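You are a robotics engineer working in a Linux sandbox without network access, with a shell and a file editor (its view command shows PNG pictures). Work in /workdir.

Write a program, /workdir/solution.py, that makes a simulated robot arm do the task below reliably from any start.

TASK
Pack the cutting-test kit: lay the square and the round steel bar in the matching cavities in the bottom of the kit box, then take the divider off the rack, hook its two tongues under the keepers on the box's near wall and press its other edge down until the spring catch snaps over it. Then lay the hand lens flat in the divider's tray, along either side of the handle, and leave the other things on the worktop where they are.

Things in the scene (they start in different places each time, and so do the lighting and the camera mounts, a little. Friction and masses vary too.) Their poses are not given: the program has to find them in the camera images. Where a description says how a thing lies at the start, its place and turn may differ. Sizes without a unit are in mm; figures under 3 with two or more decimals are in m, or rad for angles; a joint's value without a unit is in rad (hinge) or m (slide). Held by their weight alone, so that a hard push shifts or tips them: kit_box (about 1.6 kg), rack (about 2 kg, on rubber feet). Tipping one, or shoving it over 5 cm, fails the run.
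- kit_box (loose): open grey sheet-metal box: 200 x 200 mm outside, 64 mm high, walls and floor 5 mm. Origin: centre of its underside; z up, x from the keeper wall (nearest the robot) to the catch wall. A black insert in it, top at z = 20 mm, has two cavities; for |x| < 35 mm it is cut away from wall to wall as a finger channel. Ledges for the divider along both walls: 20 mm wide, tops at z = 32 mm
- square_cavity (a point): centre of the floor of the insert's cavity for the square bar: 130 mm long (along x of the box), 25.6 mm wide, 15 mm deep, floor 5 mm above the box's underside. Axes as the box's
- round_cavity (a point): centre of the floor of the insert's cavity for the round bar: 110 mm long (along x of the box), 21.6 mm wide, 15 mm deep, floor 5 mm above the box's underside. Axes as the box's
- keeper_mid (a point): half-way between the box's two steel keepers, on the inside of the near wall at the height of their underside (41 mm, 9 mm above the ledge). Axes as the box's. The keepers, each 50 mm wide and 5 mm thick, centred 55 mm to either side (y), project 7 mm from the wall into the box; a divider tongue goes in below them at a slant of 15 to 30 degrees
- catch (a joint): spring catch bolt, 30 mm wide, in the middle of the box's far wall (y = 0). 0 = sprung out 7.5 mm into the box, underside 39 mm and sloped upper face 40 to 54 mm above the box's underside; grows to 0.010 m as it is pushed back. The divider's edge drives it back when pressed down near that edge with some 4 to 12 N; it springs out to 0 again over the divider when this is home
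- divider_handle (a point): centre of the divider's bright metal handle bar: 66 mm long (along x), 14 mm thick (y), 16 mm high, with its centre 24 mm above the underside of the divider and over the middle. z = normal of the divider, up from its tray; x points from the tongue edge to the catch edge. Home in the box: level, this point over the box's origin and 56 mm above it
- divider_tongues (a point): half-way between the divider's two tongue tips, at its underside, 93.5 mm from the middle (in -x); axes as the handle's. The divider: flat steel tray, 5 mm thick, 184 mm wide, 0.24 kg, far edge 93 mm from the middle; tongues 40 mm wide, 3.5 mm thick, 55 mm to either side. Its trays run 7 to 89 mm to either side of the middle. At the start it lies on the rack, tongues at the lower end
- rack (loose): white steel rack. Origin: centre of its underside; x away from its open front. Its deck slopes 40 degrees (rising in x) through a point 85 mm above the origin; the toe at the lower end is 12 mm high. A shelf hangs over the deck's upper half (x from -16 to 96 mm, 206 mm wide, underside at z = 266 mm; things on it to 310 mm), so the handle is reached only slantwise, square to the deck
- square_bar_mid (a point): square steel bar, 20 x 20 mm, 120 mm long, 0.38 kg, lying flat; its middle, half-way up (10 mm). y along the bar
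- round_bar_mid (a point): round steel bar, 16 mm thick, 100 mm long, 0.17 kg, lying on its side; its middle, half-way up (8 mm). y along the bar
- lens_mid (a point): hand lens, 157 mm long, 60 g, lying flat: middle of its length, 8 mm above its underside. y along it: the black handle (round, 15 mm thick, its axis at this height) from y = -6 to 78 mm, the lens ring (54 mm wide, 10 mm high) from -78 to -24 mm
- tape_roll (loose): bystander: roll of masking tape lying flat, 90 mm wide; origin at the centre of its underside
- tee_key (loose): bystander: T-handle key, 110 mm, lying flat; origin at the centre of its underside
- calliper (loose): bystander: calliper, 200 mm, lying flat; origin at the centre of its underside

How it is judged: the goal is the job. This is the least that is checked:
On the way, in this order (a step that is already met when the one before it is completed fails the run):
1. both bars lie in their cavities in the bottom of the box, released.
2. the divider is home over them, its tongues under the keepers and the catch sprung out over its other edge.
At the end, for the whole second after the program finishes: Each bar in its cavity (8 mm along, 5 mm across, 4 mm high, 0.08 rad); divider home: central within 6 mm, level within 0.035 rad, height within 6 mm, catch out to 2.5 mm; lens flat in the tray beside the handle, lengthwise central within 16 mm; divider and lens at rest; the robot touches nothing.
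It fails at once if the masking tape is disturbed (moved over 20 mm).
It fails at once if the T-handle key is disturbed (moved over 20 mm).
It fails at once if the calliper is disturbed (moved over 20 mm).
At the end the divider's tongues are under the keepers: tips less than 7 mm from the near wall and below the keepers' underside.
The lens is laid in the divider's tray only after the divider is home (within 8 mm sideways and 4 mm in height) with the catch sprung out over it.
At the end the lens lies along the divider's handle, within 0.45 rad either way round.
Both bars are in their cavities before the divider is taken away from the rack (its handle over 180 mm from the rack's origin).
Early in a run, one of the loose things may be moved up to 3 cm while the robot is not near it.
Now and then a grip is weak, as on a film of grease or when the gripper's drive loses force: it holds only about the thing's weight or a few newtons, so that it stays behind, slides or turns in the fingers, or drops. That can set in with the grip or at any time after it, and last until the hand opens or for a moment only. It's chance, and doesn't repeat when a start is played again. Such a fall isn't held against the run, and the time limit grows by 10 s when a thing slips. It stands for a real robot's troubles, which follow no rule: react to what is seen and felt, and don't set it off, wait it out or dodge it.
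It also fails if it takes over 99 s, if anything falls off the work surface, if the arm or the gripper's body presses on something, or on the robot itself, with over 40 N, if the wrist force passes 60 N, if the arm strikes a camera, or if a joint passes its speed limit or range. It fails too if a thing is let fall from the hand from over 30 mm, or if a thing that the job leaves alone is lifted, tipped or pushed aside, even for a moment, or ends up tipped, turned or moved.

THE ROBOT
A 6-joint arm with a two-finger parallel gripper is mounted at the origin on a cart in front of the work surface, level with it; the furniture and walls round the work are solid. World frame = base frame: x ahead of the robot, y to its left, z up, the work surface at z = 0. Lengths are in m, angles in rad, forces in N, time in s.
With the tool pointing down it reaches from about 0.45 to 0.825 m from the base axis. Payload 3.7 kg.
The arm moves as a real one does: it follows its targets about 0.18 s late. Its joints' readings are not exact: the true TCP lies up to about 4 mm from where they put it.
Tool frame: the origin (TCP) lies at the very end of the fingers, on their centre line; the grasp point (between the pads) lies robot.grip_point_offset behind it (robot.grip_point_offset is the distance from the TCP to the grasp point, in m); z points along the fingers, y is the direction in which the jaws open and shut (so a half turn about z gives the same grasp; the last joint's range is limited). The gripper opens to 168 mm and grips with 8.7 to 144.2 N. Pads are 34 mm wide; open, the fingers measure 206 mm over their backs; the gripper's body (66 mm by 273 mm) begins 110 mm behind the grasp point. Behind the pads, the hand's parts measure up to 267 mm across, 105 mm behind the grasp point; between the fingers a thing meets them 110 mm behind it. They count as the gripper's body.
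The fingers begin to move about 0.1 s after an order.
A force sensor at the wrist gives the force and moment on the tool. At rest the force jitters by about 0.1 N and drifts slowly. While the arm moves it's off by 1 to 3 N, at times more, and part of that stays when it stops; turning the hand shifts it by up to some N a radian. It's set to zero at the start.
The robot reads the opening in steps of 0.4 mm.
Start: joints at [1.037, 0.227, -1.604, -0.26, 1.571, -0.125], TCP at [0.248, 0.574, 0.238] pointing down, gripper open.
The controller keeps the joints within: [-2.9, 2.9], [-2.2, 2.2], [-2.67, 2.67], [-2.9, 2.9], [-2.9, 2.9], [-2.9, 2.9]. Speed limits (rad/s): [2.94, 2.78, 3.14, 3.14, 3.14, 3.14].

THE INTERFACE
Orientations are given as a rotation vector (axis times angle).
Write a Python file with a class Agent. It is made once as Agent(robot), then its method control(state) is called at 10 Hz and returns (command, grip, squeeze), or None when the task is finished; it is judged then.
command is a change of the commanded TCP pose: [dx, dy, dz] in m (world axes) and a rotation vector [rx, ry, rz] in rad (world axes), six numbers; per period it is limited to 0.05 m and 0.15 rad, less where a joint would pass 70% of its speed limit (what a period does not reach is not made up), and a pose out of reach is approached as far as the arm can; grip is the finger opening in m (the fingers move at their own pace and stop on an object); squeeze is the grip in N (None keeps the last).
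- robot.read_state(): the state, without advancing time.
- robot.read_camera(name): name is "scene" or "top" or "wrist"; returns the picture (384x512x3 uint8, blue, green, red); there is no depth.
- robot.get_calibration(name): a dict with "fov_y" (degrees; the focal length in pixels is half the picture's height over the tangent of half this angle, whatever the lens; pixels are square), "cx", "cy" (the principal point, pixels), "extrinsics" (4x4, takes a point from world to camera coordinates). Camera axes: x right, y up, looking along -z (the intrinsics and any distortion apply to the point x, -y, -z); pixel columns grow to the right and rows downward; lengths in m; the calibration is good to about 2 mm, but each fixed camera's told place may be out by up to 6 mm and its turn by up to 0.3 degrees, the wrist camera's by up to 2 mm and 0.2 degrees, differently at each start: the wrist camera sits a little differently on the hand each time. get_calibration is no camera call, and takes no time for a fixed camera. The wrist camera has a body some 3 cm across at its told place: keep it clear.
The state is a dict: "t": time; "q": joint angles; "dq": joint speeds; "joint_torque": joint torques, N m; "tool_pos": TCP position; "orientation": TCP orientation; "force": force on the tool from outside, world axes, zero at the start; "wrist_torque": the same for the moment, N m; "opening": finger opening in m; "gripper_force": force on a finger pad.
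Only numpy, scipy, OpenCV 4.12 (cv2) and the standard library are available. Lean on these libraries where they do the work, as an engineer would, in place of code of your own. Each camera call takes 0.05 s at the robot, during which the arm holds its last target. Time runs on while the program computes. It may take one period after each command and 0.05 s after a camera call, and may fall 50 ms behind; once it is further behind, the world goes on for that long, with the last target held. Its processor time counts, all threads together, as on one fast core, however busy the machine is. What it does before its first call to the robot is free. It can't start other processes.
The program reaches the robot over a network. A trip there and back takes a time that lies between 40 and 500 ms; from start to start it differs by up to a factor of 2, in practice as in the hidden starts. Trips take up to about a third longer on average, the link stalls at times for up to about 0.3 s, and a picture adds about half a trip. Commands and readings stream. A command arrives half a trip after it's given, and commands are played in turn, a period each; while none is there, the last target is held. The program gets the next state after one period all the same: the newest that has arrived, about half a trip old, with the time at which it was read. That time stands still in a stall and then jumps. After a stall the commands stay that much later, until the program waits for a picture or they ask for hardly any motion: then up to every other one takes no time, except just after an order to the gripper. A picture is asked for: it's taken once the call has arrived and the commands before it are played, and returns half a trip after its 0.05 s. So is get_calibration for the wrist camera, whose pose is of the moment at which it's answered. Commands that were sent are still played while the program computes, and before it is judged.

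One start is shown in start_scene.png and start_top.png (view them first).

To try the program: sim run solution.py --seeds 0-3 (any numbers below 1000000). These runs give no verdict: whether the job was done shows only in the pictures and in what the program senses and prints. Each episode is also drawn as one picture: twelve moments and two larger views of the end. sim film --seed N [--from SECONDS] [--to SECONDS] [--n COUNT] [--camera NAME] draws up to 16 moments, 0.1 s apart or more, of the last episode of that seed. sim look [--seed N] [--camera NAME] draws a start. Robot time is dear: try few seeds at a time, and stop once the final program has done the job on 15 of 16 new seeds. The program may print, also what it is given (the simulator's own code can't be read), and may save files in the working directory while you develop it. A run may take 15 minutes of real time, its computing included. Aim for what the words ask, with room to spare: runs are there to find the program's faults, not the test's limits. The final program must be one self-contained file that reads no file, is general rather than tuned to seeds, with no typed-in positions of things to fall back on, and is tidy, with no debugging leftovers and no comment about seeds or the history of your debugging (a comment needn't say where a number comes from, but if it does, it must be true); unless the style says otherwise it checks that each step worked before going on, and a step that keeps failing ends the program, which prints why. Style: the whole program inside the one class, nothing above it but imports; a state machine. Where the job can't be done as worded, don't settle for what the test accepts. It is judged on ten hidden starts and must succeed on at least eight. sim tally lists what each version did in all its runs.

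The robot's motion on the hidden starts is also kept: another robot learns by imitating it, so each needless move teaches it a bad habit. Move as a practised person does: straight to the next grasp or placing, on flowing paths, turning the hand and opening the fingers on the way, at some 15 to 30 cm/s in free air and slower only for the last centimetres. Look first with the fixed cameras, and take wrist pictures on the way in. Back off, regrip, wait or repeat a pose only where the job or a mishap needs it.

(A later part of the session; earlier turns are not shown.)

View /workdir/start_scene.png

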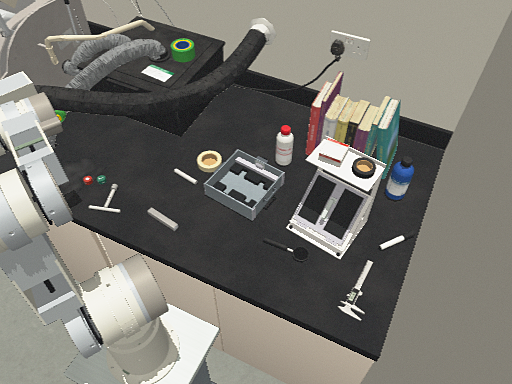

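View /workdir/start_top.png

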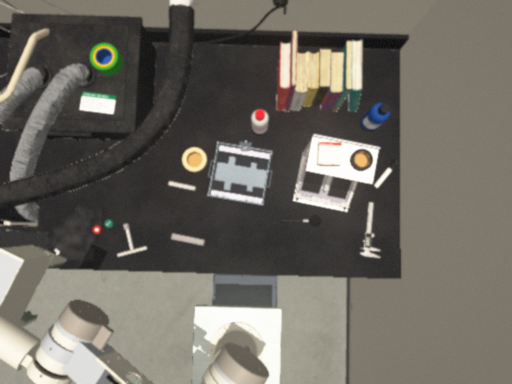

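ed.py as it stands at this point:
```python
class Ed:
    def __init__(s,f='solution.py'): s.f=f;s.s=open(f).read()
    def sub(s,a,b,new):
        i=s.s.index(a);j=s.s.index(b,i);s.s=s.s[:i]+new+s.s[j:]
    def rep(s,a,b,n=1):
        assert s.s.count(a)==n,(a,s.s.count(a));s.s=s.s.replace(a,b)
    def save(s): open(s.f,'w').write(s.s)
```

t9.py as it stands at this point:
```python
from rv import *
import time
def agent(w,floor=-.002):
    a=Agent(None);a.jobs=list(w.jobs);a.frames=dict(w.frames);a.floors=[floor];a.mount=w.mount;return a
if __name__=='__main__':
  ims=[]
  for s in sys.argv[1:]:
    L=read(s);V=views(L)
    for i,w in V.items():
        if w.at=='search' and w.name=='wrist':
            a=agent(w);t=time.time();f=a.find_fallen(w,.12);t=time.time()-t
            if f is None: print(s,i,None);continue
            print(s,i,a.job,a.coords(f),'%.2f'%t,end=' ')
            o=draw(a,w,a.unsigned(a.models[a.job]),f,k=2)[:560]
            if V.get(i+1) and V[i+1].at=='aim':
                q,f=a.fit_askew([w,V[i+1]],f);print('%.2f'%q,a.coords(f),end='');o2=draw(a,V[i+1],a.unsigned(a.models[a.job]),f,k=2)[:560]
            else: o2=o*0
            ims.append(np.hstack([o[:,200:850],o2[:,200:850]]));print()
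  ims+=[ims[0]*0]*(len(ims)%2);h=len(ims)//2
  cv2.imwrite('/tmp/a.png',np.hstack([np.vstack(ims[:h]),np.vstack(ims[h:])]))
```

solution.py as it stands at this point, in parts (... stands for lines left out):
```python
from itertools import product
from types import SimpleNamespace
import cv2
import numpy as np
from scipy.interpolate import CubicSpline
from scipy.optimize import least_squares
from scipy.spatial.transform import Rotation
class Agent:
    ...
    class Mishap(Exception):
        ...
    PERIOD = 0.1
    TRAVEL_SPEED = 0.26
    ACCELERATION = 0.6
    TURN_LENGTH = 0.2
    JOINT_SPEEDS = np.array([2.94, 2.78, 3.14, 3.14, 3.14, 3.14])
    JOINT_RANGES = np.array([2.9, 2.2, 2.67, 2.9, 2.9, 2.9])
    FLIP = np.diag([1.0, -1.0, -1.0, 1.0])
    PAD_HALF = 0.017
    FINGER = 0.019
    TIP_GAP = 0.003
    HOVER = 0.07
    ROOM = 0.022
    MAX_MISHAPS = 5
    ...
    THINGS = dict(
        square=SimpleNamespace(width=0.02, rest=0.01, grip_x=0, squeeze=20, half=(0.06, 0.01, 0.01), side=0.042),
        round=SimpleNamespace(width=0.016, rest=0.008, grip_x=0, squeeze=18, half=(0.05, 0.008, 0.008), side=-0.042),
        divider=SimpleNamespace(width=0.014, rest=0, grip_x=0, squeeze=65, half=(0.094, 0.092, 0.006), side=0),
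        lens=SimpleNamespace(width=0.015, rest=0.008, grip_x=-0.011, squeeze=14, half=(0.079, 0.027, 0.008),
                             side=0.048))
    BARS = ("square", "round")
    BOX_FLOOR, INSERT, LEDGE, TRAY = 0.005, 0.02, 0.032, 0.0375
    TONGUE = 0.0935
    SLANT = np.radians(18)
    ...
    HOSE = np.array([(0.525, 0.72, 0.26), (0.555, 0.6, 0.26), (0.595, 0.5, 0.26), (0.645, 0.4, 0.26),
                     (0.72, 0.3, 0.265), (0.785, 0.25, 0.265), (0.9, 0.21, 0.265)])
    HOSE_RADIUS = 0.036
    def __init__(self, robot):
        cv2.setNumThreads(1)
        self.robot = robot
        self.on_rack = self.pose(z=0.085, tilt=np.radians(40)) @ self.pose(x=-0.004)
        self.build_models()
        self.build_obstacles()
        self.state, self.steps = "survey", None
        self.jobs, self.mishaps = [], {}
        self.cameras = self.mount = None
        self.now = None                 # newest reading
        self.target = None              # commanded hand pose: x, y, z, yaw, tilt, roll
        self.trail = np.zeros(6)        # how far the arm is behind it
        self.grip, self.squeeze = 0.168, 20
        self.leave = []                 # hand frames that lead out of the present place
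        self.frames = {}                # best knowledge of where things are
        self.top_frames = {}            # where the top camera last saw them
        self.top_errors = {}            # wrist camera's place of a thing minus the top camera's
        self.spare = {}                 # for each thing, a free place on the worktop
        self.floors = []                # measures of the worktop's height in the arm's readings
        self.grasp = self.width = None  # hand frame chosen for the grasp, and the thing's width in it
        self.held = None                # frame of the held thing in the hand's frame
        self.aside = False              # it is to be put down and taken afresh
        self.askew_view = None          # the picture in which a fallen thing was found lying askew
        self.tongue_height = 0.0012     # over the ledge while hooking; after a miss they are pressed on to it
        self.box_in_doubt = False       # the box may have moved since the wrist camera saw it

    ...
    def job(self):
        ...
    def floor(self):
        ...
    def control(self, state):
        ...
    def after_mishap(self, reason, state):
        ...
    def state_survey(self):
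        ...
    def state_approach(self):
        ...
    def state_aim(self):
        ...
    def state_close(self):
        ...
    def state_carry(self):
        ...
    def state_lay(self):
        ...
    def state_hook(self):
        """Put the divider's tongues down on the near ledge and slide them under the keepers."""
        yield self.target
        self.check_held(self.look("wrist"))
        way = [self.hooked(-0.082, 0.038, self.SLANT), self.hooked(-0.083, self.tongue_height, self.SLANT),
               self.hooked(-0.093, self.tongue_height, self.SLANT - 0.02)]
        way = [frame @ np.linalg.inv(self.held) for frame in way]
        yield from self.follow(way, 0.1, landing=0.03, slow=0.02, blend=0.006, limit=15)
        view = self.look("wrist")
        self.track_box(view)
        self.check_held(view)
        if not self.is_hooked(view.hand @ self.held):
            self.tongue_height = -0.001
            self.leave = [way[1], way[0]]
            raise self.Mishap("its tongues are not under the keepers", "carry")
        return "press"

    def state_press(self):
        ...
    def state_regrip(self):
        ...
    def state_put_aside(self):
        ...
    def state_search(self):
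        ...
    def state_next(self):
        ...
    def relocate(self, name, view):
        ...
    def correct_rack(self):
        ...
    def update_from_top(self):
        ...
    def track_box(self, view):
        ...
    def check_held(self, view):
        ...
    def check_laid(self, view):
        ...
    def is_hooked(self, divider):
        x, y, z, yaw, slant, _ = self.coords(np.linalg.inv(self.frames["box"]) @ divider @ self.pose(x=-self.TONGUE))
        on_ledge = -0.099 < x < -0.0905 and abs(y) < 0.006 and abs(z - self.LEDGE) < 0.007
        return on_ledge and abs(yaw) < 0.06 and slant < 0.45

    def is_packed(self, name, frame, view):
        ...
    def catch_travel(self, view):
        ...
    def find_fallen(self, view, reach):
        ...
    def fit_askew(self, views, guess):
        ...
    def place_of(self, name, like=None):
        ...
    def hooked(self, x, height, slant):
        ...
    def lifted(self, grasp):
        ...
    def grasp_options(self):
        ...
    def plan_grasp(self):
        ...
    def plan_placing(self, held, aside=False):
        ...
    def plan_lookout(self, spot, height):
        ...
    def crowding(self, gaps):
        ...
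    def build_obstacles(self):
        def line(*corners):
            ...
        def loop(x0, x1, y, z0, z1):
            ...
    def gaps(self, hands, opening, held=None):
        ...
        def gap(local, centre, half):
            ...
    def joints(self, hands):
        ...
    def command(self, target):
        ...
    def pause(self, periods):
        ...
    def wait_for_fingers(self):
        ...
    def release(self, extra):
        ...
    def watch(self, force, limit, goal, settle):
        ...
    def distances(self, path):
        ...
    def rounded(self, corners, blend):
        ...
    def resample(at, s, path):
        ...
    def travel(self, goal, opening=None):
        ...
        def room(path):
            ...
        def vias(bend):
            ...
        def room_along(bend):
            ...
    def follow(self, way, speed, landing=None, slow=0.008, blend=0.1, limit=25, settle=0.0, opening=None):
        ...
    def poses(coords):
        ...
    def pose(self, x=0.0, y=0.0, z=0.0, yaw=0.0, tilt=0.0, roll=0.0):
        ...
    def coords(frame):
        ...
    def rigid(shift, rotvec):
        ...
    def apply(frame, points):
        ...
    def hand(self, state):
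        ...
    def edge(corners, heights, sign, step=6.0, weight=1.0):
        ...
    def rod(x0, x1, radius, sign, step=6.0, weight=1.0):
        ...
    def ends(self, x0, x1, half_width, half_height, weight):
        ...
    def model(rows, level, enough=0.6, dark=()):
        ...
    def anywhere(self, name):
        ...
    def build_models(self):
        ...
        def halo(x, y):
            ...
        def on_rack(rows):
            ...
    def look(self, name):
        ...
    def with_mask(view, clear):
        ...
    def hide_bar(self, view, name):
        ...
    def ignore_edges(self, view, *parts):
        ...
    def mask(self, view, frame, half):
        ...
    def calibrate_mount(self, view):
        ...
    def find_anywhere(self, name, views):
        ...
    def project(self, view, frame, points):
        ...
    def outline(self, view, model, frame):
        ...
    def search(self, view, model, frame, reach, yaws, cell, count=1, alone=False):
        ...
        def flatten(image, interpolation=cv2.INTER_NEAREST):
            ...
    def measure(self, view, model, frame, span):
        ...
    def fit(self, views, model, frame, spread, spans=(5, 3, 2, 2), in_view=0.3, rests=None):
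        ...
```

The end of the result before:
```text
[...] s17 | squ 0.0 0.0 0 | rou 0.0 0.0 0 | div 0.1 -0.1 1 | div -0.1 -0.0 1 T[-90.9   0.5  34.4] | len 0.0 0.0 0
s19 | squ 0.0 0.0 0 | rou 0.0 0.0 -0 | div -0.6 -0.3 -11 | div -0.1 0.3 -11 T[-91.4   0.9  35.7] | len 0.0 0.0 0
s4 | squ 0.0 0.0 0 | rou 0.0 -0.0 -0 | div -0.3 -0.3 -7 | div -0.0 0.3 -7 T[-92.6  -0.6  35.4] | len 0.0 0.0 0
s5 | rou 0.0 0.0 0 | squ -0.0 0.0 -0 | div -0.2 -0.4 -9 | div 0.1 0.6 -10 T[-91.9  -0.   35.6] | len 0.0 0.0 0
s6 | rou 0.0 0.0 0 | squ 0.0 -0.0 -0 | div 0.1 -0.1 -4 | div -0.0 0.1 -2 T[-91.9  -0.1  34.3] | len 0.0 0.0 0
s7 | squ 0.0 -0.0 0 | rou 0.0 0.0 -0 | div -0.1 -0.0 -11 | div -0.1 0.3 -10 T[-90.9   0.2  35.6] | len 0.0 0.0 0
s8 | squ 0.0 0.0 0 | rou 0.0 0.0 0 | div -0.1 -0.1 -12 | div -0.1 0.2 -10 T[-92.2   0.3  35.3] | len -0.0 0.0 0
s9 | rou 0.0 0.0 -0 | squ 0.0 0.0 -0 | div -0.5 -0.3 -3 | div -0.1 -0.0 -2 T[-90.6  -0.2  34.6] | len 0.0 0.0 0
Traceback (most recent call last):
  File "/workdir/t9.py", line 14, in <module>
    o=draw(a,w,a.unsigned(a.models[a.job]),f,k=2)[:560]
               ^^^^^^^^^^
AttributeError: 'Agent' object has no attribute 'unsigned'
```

```bash
cd /workdir && python3 - <<'P'
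from ed import Ed
e=Ed();R=e.rep
R("-0.099 < x < -0.0905 and","-0.099 < x < -0.0892 and")
R("self.tongue_height = 0.0012     #","self.tongue_height = 0.0004     #")
R("self.tongue_height = -0.001\n","self.tongue_height = -0.002\n")
e.save()
P
sed -i 's/a.unsigned(a.models\[a.job\])/a.anywhere(a.job)/g' t9.py; python3 t9.py 10 11 109; cat > t16.py <<'P'
from t9 import *
# false positives: look for a bar in views of the box that do not hold it
for s in ('109','11','10'):
    L=read(s);V=views(L)
    for i,w in V.items():
        if w.at=='search' and w.name=='wrist' and w.jobs[0] in('square','round'):
            a=agent(w);Q=[];fa=a.fit_askew
            def g(*k): r=fa(*k);Q.append(r);return r
            a.fit_askew=g;a.find_fallen(w,.12)
            print(s,i,[(round(float(q),2),(a.coords(np.linalg.solve(a.frames['box'],f))[:3]*1000).astype(int).tolist()) for q,f in sorted(Q,key=lambda r:-r[0])[:4]])
P
python3 t16.py
```

View /tmp/a.png

```text
10 5 square [ 0.6671  0.0568  0.013  -2.7404 -0.      0.    ] 0.23 0.86 [ 0.6736  0.0583  0.0343 -2.7437 -0.104   0.    ]
10 12 round [ 0.6562 -0.0042  0.026  -0.0442 -0.      0.    ] 0.20 0.72 [ 0.6558 -0.0038  0.0206 -0.048  -0.1924  0.    ]
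10 19 divider [ 0.6675  0.036   0.0449 -0.1015  0.1716  0.0069] 0.18 1.00 [ 0.6678  0.0358  0.0453 -0.1006  0.1694  0.0058]
11 5 square [ 0.6222  0.1184  0.044  -1.9911  0.6425  0.    ] 0.19 0.74 [ 0.6227  0.1184  0.0448 -1.9933  0.6552  0.    ]
11 12 round [ 0.6019  0.1273  0.0099 -2.6534  0.0783 -0.    ] 0.15 0.92 [ 0.6023  0.1271  0.0081 -2.657   0.039  -0.    ]
11 19 divider [ 0.5987 -0.0614  0.0602 -0.24   -0.0022  0.0002] 0.20 0.95 [ 0.5995 -0.0617  0.0611 -0.2405 -0.0071 -0.0023]
11 26 lens [ 0.598  -0.0691  0.0435 -0.2663 -0.      0.    ] 0.30 
109 11 square [ 0.6267  0.0481  0.0128 -0.0483  0.      0.    ] 0.23 0.64 [ 0.6269  0.0478  0.0146 -0.0424  0.0257 -0.    ]
109 13 square [ 0.6278  0.0484  0.0129 -0.0406  0.      0.    ] 0.23 
109 11 [(0.74, [0, 41, 15]), (0.62, [15, 78, 54]), (0.59, [11, 43, 54]), (0.59, [35, -93, 40])]
109 13 [(0.72, [0, 44, 40]), (0.64, [-83, -37, 45]), (0.61, [-81, -33, 55]), (0.58, [-85, 36, 47])]
11 5 [(0.82, [-2, 141, 44]), (0.82, [1, 146, 51]), (0.82, [-2, 141, 44]), (0.59, [-10, 135, 15])]
11 12 [(0.95, [-23, 149, 14]), (0.95, [-23, 149, 14]), (0.95, [-23, 149, 14]), (0.95, [-23, 149, 14])]
10 5 [(0.86, [2, 21, 13]), (0.86, [2, 21, 13]), (0.83, [1, 21, 11]), (0.65, [43, -99, 21])]
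10 12 [(0.88, [0, -40, 28]), (0.86, [0, -40, 28]), (0.83, [0, -40, 28]), (0.71, [21, -38, 13])]
```

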